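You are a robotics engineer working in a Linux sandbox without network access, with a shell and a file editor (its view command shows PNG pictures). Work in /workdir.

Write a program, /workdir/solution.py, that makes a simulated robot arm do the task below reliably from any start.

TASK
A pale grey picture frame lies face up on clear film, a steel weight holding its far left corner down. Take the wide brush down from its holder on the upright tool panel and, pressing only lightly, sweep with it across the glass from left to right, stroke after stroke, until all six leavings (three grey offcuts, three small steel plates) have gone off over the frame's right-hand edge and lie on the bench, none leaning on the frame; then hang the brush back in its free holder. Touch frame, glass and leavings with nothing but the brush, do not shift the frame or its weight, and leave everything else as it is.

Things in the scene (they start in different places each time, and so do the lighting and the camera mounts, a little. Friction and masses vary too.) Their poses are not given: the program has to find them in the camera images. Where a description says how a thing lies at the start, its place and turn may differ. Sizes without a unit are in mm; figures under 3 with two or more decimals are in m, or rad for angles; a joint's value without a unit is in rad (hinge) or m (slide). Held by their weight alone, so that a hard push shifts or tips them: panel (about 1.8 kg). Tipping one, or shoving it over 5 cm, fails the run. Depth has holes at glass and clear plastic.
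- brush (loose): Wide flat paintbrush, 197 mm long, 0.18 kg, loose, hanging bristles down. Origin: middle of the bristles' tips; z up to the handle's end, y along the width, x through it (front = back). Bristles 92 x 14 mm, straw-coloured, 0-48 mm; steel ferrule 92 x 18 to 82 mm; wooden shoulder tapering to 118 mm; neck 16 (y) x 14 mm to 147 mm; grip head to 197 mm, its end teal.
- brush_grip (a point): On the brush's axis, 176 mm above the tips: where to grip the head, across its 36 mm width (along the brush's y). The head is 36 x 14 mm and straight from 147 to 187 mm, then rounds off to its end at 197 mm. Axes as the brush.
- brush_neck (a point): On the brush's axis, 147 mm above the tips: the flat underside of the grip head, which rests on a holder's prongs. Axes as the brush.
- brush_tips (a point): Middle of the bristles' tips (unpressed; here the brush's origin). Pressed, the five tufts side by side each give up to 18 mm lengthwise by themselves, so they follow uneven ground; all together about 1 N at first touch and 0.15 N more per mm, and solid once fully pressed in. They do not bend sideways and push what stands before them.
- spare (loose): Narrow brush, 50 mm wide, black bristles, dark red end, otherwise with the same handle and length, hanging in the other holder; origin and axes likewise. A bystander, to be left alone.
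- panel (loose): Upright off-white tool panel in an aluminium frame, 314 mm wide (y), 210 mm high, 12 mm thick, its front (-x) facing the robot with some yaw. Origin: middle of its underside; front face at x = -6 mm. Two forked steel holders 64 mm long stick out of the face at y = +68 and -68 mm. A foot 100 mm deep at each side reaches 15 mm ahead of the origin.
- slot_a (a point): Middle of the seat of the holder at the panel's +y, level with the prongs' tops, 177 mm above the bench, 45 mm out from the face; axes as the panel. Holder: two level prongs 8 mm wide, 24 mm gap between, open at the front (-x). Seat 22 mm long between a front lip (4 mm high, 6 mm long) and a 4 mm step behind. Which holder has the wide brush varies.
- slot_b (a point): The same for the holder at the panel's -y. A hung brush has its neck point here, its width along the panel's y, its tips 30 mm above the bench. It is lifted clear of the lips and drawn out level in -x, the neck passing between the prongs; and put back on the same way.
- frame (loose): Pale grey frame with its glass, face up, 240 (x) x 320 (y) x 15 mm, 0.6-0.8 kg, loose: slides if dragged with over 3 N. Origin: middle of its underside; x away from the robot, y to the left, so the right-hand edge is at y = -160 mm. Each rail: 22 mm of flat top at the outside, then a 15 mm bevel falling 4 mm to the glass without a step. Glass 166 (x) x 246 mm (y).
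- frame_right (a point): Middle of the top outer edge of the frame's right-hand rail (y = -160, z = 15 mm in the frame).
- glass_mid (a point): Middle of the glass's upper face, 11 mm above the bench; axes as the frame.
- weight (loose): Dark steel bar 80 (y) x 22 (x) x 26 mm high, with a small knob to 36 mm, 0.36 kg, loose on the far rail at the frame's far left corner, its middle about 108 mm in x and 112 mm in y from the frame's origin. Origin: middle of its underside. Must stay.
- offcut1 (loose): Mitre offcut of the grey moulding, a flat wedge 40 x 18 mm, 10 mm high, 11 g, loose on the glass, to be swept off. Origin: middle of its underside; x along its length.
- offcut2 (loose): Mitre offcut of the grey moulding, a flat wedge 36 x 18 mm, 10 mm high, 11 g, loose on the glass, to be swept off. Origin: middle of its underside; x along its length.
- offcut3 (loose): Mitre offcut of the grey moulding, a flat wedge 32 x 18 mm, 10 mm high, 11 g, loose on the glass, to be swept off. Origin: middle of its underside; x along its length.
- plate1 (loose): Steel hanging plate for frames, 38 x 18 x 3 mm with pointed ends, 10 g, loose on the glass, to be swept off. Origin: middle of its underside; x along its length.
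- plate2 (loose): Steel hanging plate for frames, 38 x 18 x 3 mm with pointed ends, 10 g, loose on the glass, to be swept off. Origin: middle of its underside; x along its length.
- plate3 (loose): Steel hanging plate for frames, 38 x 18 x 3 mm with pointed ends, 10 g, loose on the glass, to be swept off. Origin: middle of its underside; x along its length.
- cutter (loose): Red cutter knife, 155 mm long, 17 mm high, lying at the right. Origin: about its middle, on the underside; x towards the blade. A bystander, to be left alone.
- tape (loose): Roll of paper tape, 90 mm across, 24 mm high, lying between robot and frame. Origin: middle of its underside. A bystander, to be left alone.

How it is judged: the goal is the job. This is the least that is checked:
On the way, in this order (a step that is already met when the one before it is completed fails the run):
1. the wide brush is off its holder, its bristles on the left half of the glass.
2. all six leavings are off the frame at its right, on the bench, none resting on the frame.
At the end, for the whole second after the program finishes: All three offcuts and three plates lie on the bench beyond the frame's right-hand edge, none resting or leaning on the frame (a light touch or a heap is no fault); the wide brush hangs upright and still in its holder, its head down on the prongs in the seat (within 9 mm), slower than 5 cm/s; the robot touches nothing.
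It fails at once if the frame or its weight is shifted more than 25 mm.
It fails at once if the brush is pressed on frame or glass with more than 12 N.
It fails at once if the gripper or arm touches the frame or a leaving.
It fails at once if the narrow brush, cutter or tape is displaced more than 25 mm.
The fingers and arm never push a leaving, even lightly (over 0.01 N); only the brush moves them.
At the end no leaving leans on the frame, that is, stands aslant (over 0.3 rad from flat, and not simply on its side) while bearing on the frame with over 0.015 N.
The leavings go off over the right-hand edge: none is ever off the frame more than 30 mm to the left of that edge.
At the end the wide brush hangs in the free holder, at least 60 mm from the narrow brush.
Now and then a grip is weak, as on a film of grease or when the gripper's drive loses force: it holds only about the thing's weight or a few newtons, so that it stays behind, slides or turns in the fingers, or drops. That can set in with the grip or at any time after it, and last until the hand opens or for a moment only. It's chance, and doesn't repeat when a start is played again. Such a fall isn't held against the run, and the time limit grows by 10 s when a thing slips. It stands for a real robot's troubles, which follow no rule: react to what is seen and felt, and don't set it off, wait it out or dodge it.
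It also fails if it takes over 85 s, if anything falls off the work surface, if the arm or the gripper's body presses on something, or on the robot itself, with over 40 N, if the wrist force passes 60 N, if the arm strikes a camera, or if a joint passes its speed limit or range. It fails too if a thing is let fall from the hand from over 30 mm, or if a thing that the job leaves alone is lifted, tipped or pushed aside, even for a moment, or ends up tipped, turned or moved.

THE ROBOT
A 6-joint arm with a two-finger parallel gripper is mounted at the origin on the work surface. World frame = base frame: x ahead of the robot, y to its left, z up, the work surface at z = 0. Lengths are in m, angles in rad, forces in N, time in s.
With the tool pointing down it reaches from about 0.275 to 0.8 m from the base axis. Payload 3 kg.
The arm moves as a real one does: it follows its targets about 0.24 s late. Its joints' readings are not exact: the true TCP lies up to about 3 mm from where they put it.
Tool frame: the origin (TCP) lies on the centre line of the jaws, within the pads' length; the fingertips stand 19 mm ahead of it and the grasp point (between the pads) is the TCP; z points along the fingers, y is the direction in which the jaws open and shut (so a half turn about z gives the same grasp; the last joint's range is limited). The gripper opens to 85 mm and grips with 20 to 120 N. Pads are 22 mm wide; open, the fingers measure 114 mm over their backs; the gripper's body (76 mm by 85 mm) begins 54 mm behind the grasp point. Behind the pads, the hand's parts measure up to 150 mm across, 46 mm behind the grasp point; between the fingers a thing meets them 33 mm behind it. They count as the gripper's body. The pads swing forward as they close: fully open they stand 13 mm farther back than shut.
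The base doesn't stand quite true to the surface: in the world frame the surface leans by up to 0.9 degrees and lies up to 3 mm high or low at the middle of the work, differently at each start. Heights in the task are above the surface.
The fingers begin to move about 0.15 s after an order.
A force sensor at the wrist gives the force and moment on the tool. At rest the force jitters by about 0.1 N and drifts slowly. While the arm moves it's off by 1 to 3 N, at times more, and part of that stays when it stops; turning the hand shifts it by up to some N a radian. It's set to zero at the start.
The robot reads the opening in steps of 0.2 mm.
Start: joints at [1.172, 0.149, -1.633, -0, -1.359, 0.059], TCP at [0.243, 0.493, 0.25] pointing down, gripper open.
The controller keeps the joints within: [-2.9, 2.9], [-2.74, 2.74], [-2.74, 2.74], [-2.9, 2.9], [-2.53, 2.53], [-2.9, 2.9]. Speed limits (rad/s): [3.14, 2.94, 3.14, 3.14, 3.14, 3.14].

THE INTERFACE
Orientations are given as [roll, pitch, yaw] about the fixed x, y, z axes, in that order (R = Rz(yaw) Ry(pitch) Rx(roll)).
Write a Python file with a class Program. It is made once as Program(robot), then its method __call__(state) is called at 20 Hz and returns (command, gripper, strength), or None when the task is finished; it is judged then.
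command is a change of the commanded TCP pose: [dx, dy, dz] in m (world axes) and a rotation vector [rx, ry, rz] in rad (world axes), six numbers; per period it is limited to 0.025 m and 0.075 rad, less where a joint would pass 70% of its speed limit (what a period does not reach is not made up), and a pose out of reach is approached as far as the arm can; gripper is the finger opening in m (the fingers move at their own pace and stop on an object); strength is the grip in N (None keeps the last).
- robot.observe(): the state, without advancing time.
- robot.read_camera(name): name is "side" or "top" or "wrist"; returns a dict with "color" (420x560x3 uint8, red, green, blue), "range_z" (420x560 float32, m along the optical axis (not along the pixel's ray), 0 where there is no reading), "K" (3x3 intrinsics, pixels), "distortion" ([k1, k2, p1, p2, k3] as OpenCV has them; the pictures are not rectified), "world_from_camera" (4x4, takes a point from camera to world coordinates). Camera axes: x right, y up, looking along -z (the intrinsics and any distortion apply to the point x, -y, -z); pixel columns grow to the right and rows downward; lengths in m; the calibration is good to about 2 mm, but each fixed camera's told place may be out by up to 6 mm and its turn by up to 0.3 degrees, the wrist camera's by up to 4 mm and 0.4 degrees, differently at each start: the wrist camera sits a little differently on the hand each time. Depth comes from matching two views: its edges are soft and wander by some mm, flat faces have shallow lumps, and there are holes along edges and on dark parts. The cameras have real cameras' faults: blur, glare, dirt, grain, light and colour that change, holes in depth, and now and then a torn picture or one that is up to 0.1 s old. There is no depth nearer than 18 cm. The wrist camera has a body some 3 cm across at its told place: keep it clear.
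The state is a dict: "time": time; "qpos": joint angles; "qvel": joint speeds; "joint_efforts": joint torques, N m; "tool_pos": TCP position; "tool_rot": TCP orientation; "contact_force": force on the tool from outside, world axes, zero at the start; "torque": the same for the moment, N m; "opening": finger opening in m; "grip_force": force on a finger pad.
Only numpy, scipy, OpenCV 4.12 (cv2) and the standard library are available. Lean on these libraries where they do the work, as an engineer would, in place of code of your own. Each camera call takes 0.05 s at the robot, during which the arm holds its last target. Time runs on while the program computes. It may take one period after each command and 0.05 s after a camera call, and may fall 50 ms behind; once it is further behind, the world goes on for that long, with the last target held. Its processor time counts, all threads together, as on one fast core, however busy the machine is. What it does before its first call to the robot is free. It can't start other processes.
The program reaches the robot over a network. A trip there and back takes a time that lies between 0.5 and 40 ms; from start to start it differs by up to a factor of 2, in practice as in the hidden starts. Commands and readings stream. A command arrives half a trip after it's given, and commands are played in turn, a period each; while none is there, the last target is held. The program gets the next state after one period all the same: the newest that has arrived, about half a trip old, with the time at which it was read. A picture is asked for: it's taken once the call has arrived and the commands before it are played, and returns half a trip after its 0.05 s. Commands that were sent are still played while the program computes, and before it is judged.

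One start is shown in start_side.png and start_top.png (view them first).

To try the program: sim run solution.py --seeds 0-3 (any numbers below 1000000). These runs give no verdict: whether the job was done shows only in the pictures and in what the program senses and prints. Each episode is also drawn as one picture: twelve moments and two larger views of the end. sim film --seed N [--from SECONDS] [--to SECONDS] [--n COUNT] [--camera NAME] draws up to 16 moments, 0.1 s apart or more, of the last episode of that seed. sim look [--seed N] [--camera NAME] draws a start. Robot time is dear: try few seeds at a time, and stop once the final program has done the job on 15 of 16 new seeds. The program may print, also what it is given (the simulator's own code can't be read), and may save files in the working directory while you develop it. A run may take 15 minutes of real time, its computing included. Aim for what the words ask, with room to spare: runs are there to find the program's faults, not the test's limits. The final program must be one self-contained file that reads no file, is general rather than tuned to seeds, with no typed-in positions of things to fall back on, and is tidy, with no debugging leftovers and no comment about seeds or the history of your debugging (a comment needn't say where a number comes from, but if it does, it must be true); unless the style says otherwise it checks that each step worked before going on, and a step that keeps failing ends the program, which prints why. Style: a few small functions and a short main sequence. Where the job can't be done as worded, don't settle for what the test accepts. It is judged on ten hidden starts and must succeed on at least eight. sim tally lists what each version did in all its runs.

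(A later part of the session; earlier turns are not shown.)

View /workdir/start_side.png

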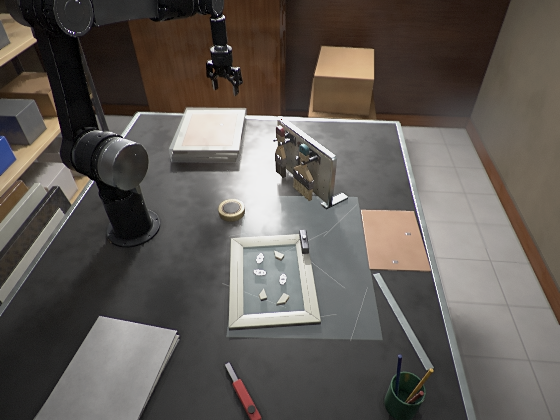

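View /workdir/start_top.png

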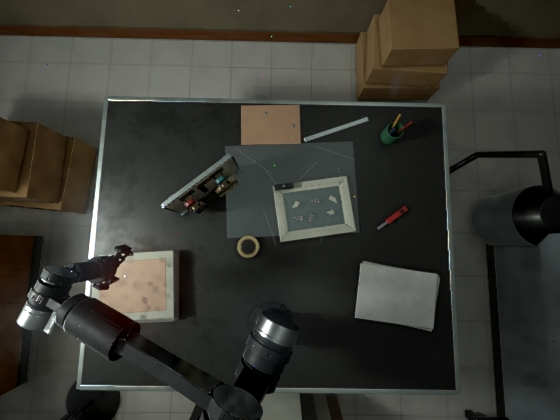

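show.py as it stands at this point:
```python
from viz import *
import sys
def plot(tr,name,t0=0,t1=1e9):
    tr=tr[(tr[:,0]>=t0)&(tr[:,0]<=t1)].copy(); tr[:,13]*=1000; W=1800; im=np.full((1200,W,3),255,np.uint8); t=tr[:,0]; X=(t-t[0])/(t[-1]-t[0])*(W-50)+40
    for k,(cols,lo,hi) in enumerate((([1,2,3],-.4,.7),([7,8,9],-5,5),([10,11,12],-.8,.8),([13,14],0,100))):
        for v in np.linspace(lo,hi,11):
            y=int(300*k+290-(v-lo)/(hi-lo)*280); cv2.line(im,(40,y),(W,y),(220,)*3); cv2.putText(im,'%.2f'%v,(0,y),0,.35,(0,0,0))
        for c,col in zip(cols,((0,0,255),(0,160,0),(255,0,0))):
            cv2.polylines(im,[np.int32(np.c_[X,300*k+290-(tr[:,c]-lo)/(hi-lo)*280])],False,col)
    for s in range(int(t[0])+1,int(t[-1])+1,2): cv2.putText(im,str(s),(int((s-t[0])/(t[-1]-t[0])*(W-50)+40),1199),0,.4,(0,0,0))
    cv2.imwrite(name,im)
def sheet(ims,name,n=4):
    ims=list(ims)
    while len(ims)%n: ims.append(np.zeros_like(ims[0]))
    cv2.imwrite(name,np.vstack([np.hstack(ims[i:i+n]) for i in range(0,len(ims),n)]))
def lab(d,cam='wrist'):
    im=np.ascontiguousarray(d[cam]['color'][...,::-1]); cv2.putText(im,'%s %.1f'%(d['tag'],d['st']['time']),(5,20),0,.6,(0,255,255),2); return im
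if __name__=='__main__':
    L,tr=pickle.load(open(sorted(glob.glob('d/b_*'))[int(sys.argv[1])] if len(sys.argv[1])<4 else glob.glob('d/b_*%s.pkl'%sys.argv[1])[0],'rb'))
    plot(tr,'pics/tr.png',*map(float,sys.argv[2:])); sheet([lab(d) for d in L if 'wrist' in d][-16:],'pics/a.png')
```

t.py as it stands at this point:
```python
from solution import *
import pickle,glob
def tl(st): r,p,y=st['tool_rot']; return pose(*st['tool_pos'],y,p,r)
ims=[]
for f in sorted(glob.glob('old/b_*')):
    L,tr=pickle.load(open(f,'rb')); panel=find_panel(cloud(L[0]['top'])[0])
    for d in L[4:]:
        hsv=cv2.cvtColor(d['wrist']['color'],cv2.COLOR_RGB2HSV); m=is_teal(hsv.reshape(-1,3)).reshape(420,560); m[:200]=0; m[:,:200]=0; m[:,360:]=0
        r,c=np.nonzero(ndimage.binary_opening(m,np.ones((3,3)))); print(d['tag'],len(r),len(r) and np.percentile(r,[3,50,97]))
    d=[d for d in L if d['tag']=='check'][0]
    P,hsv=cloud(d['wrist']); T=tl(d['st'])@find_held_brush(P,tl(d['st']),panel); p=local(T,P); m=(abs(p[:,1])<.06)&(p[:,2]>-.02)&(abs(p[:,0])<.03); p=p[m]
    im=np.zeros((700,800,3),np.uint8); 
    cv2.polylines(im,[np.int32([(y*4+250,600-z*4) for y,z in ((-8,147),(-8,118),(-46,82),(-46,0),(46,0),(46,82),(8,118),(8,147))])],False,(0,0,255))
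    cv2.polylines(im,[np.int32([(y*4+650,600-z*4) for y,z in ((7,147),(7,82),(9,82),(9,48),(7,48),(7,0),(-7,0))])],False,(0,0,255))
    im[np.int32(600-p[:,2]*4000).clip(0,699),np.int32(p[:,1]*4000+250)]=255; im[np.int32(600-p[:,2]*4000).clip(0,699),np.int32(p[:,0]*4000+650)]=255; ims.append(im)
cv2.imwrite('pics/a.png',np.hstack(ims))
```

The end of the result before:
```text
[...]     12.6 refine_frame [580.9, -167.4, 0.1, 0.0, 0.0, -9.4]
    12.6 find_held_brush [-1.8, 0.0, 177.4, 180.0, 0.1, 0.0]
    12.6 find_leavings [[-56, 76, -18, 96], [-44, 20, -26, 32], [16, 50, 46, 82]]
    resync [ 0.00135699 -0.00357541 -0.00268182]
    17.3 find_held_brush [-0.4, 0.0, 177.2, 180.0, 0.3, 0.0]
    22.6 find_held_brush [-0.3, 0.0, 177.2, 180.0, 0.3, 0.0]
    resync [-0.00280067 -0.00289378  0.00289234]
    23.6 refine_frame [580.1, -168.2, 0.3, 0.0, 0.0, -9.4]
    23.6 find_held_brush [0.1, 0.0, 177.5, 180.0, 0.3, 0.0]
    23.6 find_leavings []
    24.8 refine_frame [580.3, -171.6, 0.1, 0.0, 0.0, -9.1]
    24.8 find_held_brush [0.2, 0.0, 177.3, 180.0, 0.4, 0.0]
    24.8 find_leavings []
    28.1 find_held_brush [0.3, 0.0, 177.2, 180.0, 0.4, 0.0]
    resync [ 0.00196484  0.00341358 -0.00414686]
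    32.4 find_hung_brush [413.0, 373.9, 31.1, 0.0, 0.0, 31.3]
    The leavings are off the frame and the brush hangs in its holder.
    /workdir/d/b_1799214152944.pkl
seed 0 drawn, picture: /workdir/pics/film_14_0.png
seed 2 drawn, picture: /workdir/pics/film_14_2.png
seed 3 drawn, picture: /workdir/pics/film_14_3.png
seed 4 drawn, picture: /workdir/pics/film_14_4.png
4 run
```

```bash
cd /workdir; python3 show.py 152944; cp pics/tr.png pics/tr4.png;  python3 show.py 147710; cat > t.py <<'E'
from show import *
np.set_printoptions(precision=2,suppress=True,linewidth=200)
L,tr=pickle.load(open(glob.glob('d/b_*147710*')[0],'rb'))
v=np.diff(tr[:,15:21],axis=0)/np.diff(tr[:,0])[:,None]
for i in range(138,250): print(tr[i,0].round(2),tr[i,4:7]*1000,(tr[i,1:4]-tr[i,4:7])*1000,abs(v[i]).max().round(3),tr[i,7:13],tr[i,13]*1000,tr[i,14].round(1))
E
python3 t.py
```

View /workdir/pics/tr4.png

View /workdir/pics/a.png

```text
7.31 [634.83 184.81 208.02] [0.32 0.19 1.02] 0.001 [ 0.49 -0.97  4.46 -0.12 -0.08 -0.01] 35.512 25.6
7.36 [634.83 184.81 208.02] [0.31 0.19 1.03] 0.001 [ 0.01 -1.09  4.51 -0.13 -0.01  0.01] 35.512 25.5
7.41 [634.83 184.81 208.02] [0.31 0.16 1.03] 0.001 [-0.24 -1.15  4.47 -0.14  0.03 -0.  ] 35.512 25.5
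7.46 [634.83 184.81 208.02] [0.3  0.17 1.03] 0.001 [-0.18 -1.13  4.46 -0.15  0.03  0.  ] 35.512 25.5
7.51 [634.83 184.8  208.42] [0.31 0.17 0.63] 0.0 [-0.07 -1.2   4.32 -0.15  0.02 -0.  ] 35.512 25.5
7.64 [634.82 184.79 209.22] [ 0.31  0.2  -0.18] 0.0 [-0.03 -1.17  4.38 -0.15  0.01  0.01] 35.512 25.5
7.69 [634.82 184.78 210.42] [ 0.31  0.19 -1.38] 0.0 [-0.18 -1.17  4.46 -0.15  0.02 -0.01] 35.512 25.5
7.74 [634.81 184.76 212.02] [ 0.32  0.22 -2.97] 0.001 [-0.12 -1.14  4.37 -0.13  0.01  0.01] 35.512 25.5
7.79 [634.8  184.74 214.02] [ 0.34  0.26 -4.98] 0.0 [-0.07 -1.1   4.4  -0.13  0.01  0.01] 35.512 25.5
7.84 [634.79 184.72 216.02] [ 0.35  0.26 -6.97] 0.0 [-0.19 -1.17  4.3  -0.14  0.01  0.  ] 35.512 25.5
7.89 [634.78 184.71 217.62] [ 0.35  0.27 -8.59] 0.001 [-0.05 -1.22  4.3  -0.14  0.01 -0.01] 35.512 25.5
7.94 [634.78 184.69 218.82] [ 0.37  0.3  -9.78] 0.001 [-0.   -1.18  4.34 -0.14  0.01  0.01] 35.512 25.5
7.99 [634.77 184.69 219.62] [  0.37   0.3  -10.57] 0.03 [-0.13 -1.14  4.35 -0.14  0.01  0.01] 35.512 25.5
8.04 [634.77 184.68 220.02] [ -0.09   0.17 -11.03] 0.087 [ 0.42  0.27  1.38  0.03 -0.11 -0.01] 35.512 25.1
8.09 [634.77 184.68 220.02] [ -1.33  -0.22 -11.05] 0.092 [-0.14  0.06  0.79  0.04 -0.06 -0.01] 35.512 25.0
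8.14 [634.77 184.68 220.02] [ -2.13  -0.52 -10.44] 0.065 [-0.61 -0.5  -1.01 -0.03  0.03 -0.  ] 34.354 100.2
8.19 [634.77 184.68 220.02] [-2.15 -0.5  -9.28] 0.055 [ 0.05 -0.48 -1.29 -0.01  0.02  0.  ] 34.354 100.2
8.24 [634.77 184.68 220.02] [-1.68 -0.34 -7.94] 0.047 [-0.11 -0.05 -1.6   0.01 -0.01  0.01] 34.354 100.2
8.29 [634.77 184.68 220.02] [-1.2  -0.18 -6.81] 0.032 [-0.29 -0.04 -1.58  0.   -0.02  0.01] 34.354 100.2
8.34 [634.77 184.68 220.02] [-0.89 -0.07 -5.71] 0.022 [-0.01 -0.09 -1.64  0.01 -0.02 -0.  ] 34.354 100.2
8.39 [633.45 184.17 215.62] [ 0.65  0.51 -0.07] 0.024 [ 0.27 -0.16 -1.98 -0.01 -0.01 -0.01] 34.354 100.2
8.52 [632.15 183.15 215.77] [2.37 1.66 2.51] 0.016 [-0.02 -0.45 -1.62  0.   -0.   -0.  ] 34.354 100.3
8.57 [630.21 181.63 215.99] [4.41 3.22 2.97] 0.013 [ 0.04 -0.35 -1.92 -0.01 -0.01 -0.01] 34.354 100.3
8.62 [627.61 179.6  216.29] [7.04 5.26 3.16] 0.018 [-0.24 -0.39 -2.21 -0.02 -0.   -0.  ] 34.354 100.3
8.67 [624.38 177.06 216.66] [10.33  7.83  3.39] 0.034 [ 0.08 -0.13 -2.14  0.    0.   -0.02] 34.354 100.2
8.72 [620.49 174.01 217.1 ] [14.31 10.9   4.06] 0.063 [ 0.08 -0.14 -2.69  0.    0.01  0.  ] 34.354 100.2
8.77 [616.6  170.96 217.55] [18.35 13.57  5.5 ] 0.099 [ 0.54  0.04 -1.66  0.04 -0.08 -0.02] 34.354 100.3
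8.82 [612.71 167.91 217.99] [21.17 15.45  6.28] 0.178 [ 0.83 -0.26 -1.15  0.03 -0.08 -0.  ] 34.354 100.3
8.87 [608.83 164.86 218.44] [22.35 16.53  5.91] 0.248 [ 0.4   0.08 -1.11  0.02 -0.06 -0.01] 34.354 100.3
8.92 [605.59 162.32 218.81] [21.9  16.62  5.02] 0.283 [-0.23  0.05 -1.99 -0.    0.01  0.01] 34.354 100.3
8.97 [602.99 160.29 219.1 ] [21.08 16.09  4.24] 0.297 [-0.23 -0.15 -2.21  0.    0.01 -0.01] 34.354 100.3
9.02 [601.05 158.76 219.33] [19.64 14.96  3.82] 0.295 [-0.53 -0.15 -1.81 -0.   -0.01  0.  ] 34.354 100.3
9.07 [599.76 157.75 219.47] [17.42 13.19  3.88] 0.282 [ 0.21 -0.51 -1.87  0.01  0.02 -0.  ] 34.354 100.3
9.12 [599.11 157.24 219.55] [14.56 10.96  4.2 ] 0.258 [ 0.01 -0.43 -1.53 -0.01  0.01 -0.  ] 34.354 100.3
9.17 [598.93 157.09 221.55] [11.52  8.56  2.66] 0.224 [ 0.04 -1.01 -2.13 -0.02  0.03 -0.01] 34.354 100.3
9.22 [598.58 156.8  225.54] [ 9.08  6.65 -0.88] 0.185 [ 0.2  -0.26 -2.52 -0.03  0.03 -0.01] 34.354 100.3
9.27 [598.06 156.35 231.53] [ 7.31  5.25 -6.55] 0.139 [-0.04 -0.45 -2.13 -0.03  0.02 -0.  ] 34.354 100.3
9.32 [597.35 155.76 239.53] [  6.22   4.41 -14.25] 0.09 [-0.24 -0.44 -1.81 -0.04  0.03 -0.  ] 34.354 100.3
9.37 [596.65 155.17 247.52] [  5.63   3.97 -21.64] 0.074 [-0.3  -0.07 -1.9  -0.04  0.05 -0.  ] 34.354 100.2
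9.42 [595.95 154.58 255.51] [  5.91   3.97 -28.26] 0.074 [-0.61 -0.13 -2.22 -0.02  0.05 -0.01] 34.354 100.2
9.47 [595.43 154.13 261.5 ] [  6.52   4.08 -31.96] 0.139 [ 1.07  0.19 -1.98  0.03 -0.09 -0.01] 34.354 100.2
9.52 [595.07 153.84 265.5 ] [  5.18   3.52 -33.28] 0.252 [ 0.33 -0.57 -2.43  0.01 -0.07 -0.  ] 34.354 100.2
9.57 [594.9  153.69 267.49] [  2.6    2.47 -31.59] 0.269 [ 0.44 -0.62 -3.07 -0.02  0.07 -0.01] 34.354 100.2
9.62 [594.9  153.69 267.49] [  1.05   1.66 -25.79] 0.237 [-0.83 -0.76 -2.94 -0.03  0.07 -0.  ] 34.354 100.2
9.67 [594.9  153.69 267.49] [  0.94   1.31 -18.57] 0.204 [ 0.19  0.05 -1.65 -0.01  0.03  0.01] 34.354 100.2
9.72 [594.9  153.69 267.49] [  1.34   1.15 -11.38] 0.168 [ 0.72 -0.69 -1.05 -0.01 -0.01  0.  ] 34.354 100.2
9.77 [594.9  153.69 267.49] [ 1.61  1.   -5.46] 0.127 [ 0.06 -0.63 -1.46 -0.01 -0.01 -0.01] 34.354 100.2
9.82 [594.9  153.69 267.49] [ 1.62  0.83 -1.33] 0.087 [-0.15 -0.74 -1.7  -0.02 -0.   -0.  ] 34.354 100.2
9.87 [594.9  153.69 267.49] [1.45 0.66 1.1 ] 0.06 [-0.14 -0.1  -1.49  0.   -0.    0.  ] 34.354 100.2
9.92 [594.9  153.69 267.49] [1.17 0.51 2.36] 0.04 [-0.25 -0.52 -1.68 -0.01  0.01 -0.01] 34.354 100.2
9.97 [593.25 152.42 267.51] [2.58 1.64 2.97] 0.021 [-0.18 -0.44 -1.53 -0.    0.01  0.01] 34.354 100.2
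10.09 [589.96 149.89 267.53] [5.6  4.01 3.69] 0.01 [ 0.05 -0.3  -1.79 -0.    0.01  0.01] 34.354 100.2
10.14 [585.03 146.09 267.57] [10.53  7.83  3.92] 0.007 [ 0.01 -0.16 -1.98 -0.    0.01 -0.  ] 34.354 100.2
10.19 [580.09 142.29 267.6 ] [15.43 11.56  4.13] 0.027 [-0.21 -0.3  -2.24  0.01  0.02 -0.01] 34.354 100.2
10.24 [575.15 138.49 267.64] [20.41 15.14  4.9 ] 0.07 [-0.27 -0.5  -2.3   0.01  0.    0.  ] 34.354 100.2
10.29 [570.22 134.7  267.68] [25.34 18.4   6.75] 0.128 [ 0.92 -0.18 -1.63  0.05 -0.08 -0.01] 34.354 100.2
10.34 [566.93 132.16 267.7 ] [27.12 19.48  8.08] 0.219 [ 0.91  0.32 -0.98  0.05 -0.09 -0.01] 34.354 100.2
10.39 [565.28 130.9  267.72] [25.27 18.31  8.13] 0.294 [ 0.15  0.21 -1.32  0.02 -0.06 -0.01] 34.354 100.2
10.44 [566.07 129.52 267.71] [19.73 16.58  7.45] 0.318 [ 0.04 -0.02 -1.73  0.01 -0.02  0.  ] 34.354 100.2
10.49 [567.64 126.78 267.69] [13.02 15.94  6.73] 0.294 [-0.4  -0.11 -1.91 -0.02  0.01 -0.01] 34.354 100.2
10.54 [569.99 122.66 267.65] [ 5.89 16.88  6.32] 0.237 [-0.29 -0.03 -2.28 -0.02  0.04  0.01] 34.354 100.2
10.59 [573.13 117.17 267.61] [-1.05 19.62  6.31] 0.16 [-0.64 -0.3  -1.97 -0.02  0.05  0.01] 34.354 100.2
10.64 [577.06 110.3  267.56] [-7.45 24.19  6.48] 0.264 [-0.39 -0.05 -2.34 -0.01  0.09 -0.  ] 34.354 100.3
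10.69 [581.77 102.06 267.5 ] [-12.92  30.25   6.68] 0.421 [-0.    0.89 -1.62  0.    0.06  0.01] 34.354 100.3
10.74 [586.48  93.83 267.44] [-17.21  35.89   6.74] 0.612 [ 0.03  0.4  -1.71  0.03  0.03 -0.01] 34.354 100.3
10.79 [591.19  85.59 267.38] [-21.11  40.64   6.8 ] 0.822 [-0.25  0.09 -1.61  0.05  0.01 -0.  ] 34.354 100.3
10.84 [595.12  78.72 267.32] [-24.03  42.89   6.86] 1.02 [-0.42 -0.17 -1.8   0.05  0.   -0.02] 34.354 100.3
10.89 [598.26  73.23 267.28] [-25.62  42.69   6.92] 1.178 [-1.34  0.33 -0.66  0.04  0.07  0.  ] 34.354 100.3
10.94 [600.62  69.11 267.25] [-24.98  40.49   7.21] 1.265 [-0.82 -0.2  -1.23  0.03  0.05 -0.01] 34.354 100.3
10.99 [602.19  66.37 267.23] [-22.51  36.47   7.54] 1.269 [ 0.04  0.09 -1.58  0.01  0.01  0.  ] 34.354 100.2
11.04 [602.97  64.99 267.22] [-18.92  30.98   7.74] 1.198 [ 0.05 -0.06 -1.17 -0.01 -0.02 -0.  ] 34.354 100.2
11.09 [601.91  63.15 268.02] [-13.7   26.19   6.9 ] 1.073 [-0.83 -0.13 -1.26 -0.04 -0.01 -0.  ] 34.354 100.2
11.14 [599.77  59.46 269.6 ] [-7.87 23.88  5.13] 0.904 [-0.32 -0.01 -2.16 -0.05 -0.03 -0.  ] 34.354 100.2
11.19 [596.57  53.92 271.99] [-1.58 24.32  2.55] 0.726 [-0.04 -0.48 -0.87 -0.06 -0.04 -0.01] 34.354 100.2
11.24 [592.3   46.54 275.17] [ 5.04 27.52 -0.78] 0.583 [ 0.17 -0.75 -1.47 -0.04 -0.04 -0.01] 34.354 100.2
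11.29 [586.97  37.31 279.14] [11.73 33.24 -4.74] 0.507 [ 0.04  0.35 -1.67  0.01 -0.06  0.  ] 34.354 100.2
11.34 [580.57  26.24 283.91] [18.26 40.87 -9.34] 0.491 [-0.35  0.28 -1.58  0.01  0.    0.01] 34.354 100.2
11.39 [574.17  15.16 288.68] [ 24.48  48.18 -14.07] 0.527 [-0.17 -0.24 -2.43  0.03 -0.02  0.  ] 34.354 100.3
11.44 [567.77   4.09 293.44] [ 30.49  54.65 -17.48] 0.6 [ 1.23  0.76 -1.73  0.08 -0.07 -0.  ] 34.354 100.3
11.49 [562.44  -5.14 297.42] [ 33.96  57.93 -19.12] 0.685 [ 0.69  0.55 -2.41  0.07 -0.08 -0.  ] 34.354 100.2
11.54 [558.17 -12.52 300.6 ] [ 34.63  57.83 -19.3 ] 0.759 [ 1.03 -0.13 -1.76  0.05 -0.04 -0.  ] 34.354 100.2
11.59 [554.97 -18.06 302.98] [ 33.08  54.69 -18.1 ] 0.802 [ 1.02  0.64 -2.54  0.03 -0.02  0.01] 34.354 100.2
11.64 [552.83 -21.75 304.57] [ 29.94  48.94 -15.56] 0.798 [-0.15  0.04 -2.55 -0.    0.01  0.  ] 34.354 100.2
11.69 [551.77 -23.6  305.36] [ 25.68  41.22 -12.01] 0.753 [-0.33  0.15 -2.48 -0.03  0.01  0.01] 34.354 100.2
11.74 [551.77 -23.6  305.36] [20.64 32.13 -7.79] 0.674 [ 0.11  0.47 -0.82 -0.04  0.03  0.01] 34.354 100.2
11.79 [551.77 -23.6  305.36] [16.07 24.03 -4.04] 0.568 [-0.55 -0.65 -0.72 -0.06  0.03 -0.  ] 34.354 100.2
11.84 [551.77 -23.6  305.36] [12.18 17.18 -0.89] 0.445 [ 0.08 -1.5  -1.17 -0.06  0.04 -0.  ] 34.354 100.2
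11.89 [551.77 -23.6  305.36] [ 9.11 11.81  1.57] 0.327 [-0.33 -1.12 -1.17 -0.08  0.04  0.01] 34.354 100.2
11.94 [551.77 -23.6  305.36] [6.86 7.94 3.3 ] 0.232 [ 0.4  -0.62 -0.69 -0.07  0.02 -0.01] 35.319 43.1
11.99 [551.77 -23.6  305.36] [5.22 5.35 4.35] 0.16 [-0.19 -0.35 -0.81 -0.03  0.02  0.  ] 35.705 16.6
12.04 [551.77 -23.6  305.36] [3.95 3.7  4.84] 0.107 [ 0.01 -0.09 -1.24 -0.03  0.03  0.  ] 35.705 14.0
12.09 [551.77 -23.6  305.36] [3.   2.72 4.89] 0.071 [-0.17  0.25 -1.58  0.01  0.03  0.01] 34.160999999999994 103.4
12.14 [551.77 -23.6  305.36] [2.39 2.14 4.78] 0.047 [ 0.1   0.23 -2.01 -0.01  0.01  0.01] 34.160999999999994 103.4
12.19 [554.76 -19.83 308.4 ] [-1.01 -1.96  1.65] 0.022 [ 0.29  0.01 -1.67 -0.    0.01  0.01] 34.160999999999994 103.4
12.32 [556.78 -15.9  305.1 ] [-3.67 -6.31  4.88] 0.009 [ 0.22  0.1  -1.74 -0.    0.    0.  ] 34.160999999999994 103.4
12.38 [559.82 -10.01 300.15] [ -6.84 -12.27   9.89] 0.002 [ 0.21  0.14 -1.76 -0.01  0.01  0.  ] 34.160999999999994 103.4
12.42 [563.87  -2.15 293.56] [-10.93 -20.14  16.48] 0.002 [ 0.27  0.3  -1.73 -0.   -0.    0.01] 34.160999999999994 103.4
12.48 [568.93   7.67 285.31] [-16.02 -29.96  24.68] 0.02 [ 0.17  0.3  -1.75  0.03 -0.   -0.01] 34.160999999999994 103.4
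12.52 [575.    19.45 275.42] [-22.12 -42.05  34.58] 0.103 [ 0.34 -0.46 -1.83 -0.02 -0.01  0.01] 34.160999999999994 103.5
12.58 [581.08  31.24 265.52] [-27.88 -52.96  44.12] 0.14 [-0.4  -1.11 -0.94 -0.11  0.09  0.01] 34.160999999999994 103.5
12.62 [586.14  41.06 257.28] [-30.75 -59.29  49.82] 0.227 [-0.94 -2.07  0.06 -0.11  0.07 -0.  ] 34.160999999999994 103.5
12.68 [590.19  48.91 250.68] [-31.03 -61.27  51.13] 0.282 [-0.5  -1.11  0.09 -0.09  0.03 -0.  ] 34.160999999999994 103.5
12.72 [593.23  54.8  245.74] [-29.84 -59.28  48.19] 0.347 [ 1.32 -1.44  0.32 -0.07 -0.01 -0.  ] 34.160999999999994 103.5
12.78 [595.25  58.73 242.44] [-27.74 -53.94  41.71] 0.37 [ 1.23  0.77 -1.07 -0.01 -0.02  0.01] 34.160999999999994 103.5
12.82 [596.27  60.7  240.79] [-24.79 -46.35  33.25] 0.357 [ 0.58  1.42 -1.53  0.02 -0.01 -0.  ] 34.160999999999994 103.6
12.88 [596.27  60.71 239.97] [-20.65 -37.24  25.19] 0.323 [-0.21  2.03 -1.39  0.03 -0.01 -0.  ] 34.160999999999994 103.6
12.92 [596.28  60.72 238.34] [-16.53 -29.    19.47] 0.278 [-0.63  0.74 -2.57  0.04 -0.02 -0.01] 34.160999999999994 103.6
12.98 [596.29  60.75 235.88] [-12.56 -21.81  16.24] 0.223 [ 0.62  0.19 -2.52  0.06 -0.04  0.  ] 34.160999999999994 103.6
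13.02 [596.31  60.78 232.61] [ -9.13 -15.98  15.36] 0.161 [ 0.01  0.91 -1.7   0.08 -0.05 -0.  ] 34.160999999999994 103.6
13.08 [596.33  60.82 228.52] [ -6.56 -11.62  16.52] 0.109 [ 0.6   0.23 -1.81  0.03 -0.05 -0.  ] 34.160999999999994 103.6
13.12 [596.35  60.88 223.61] [-4.85 -8.26 19.13] 0.094 [ 0.46  0.66 -1.23  0.06 -0.04 -0.01] 34.160999999999994 103.6
13.18 [596.38  60.93 218.7 ] [-3.7  -5.99 21.98] 0.103 [-0.13  0.17 -1.97  0.03  0.01 -0.01] 34.160999999999994 103.6
```

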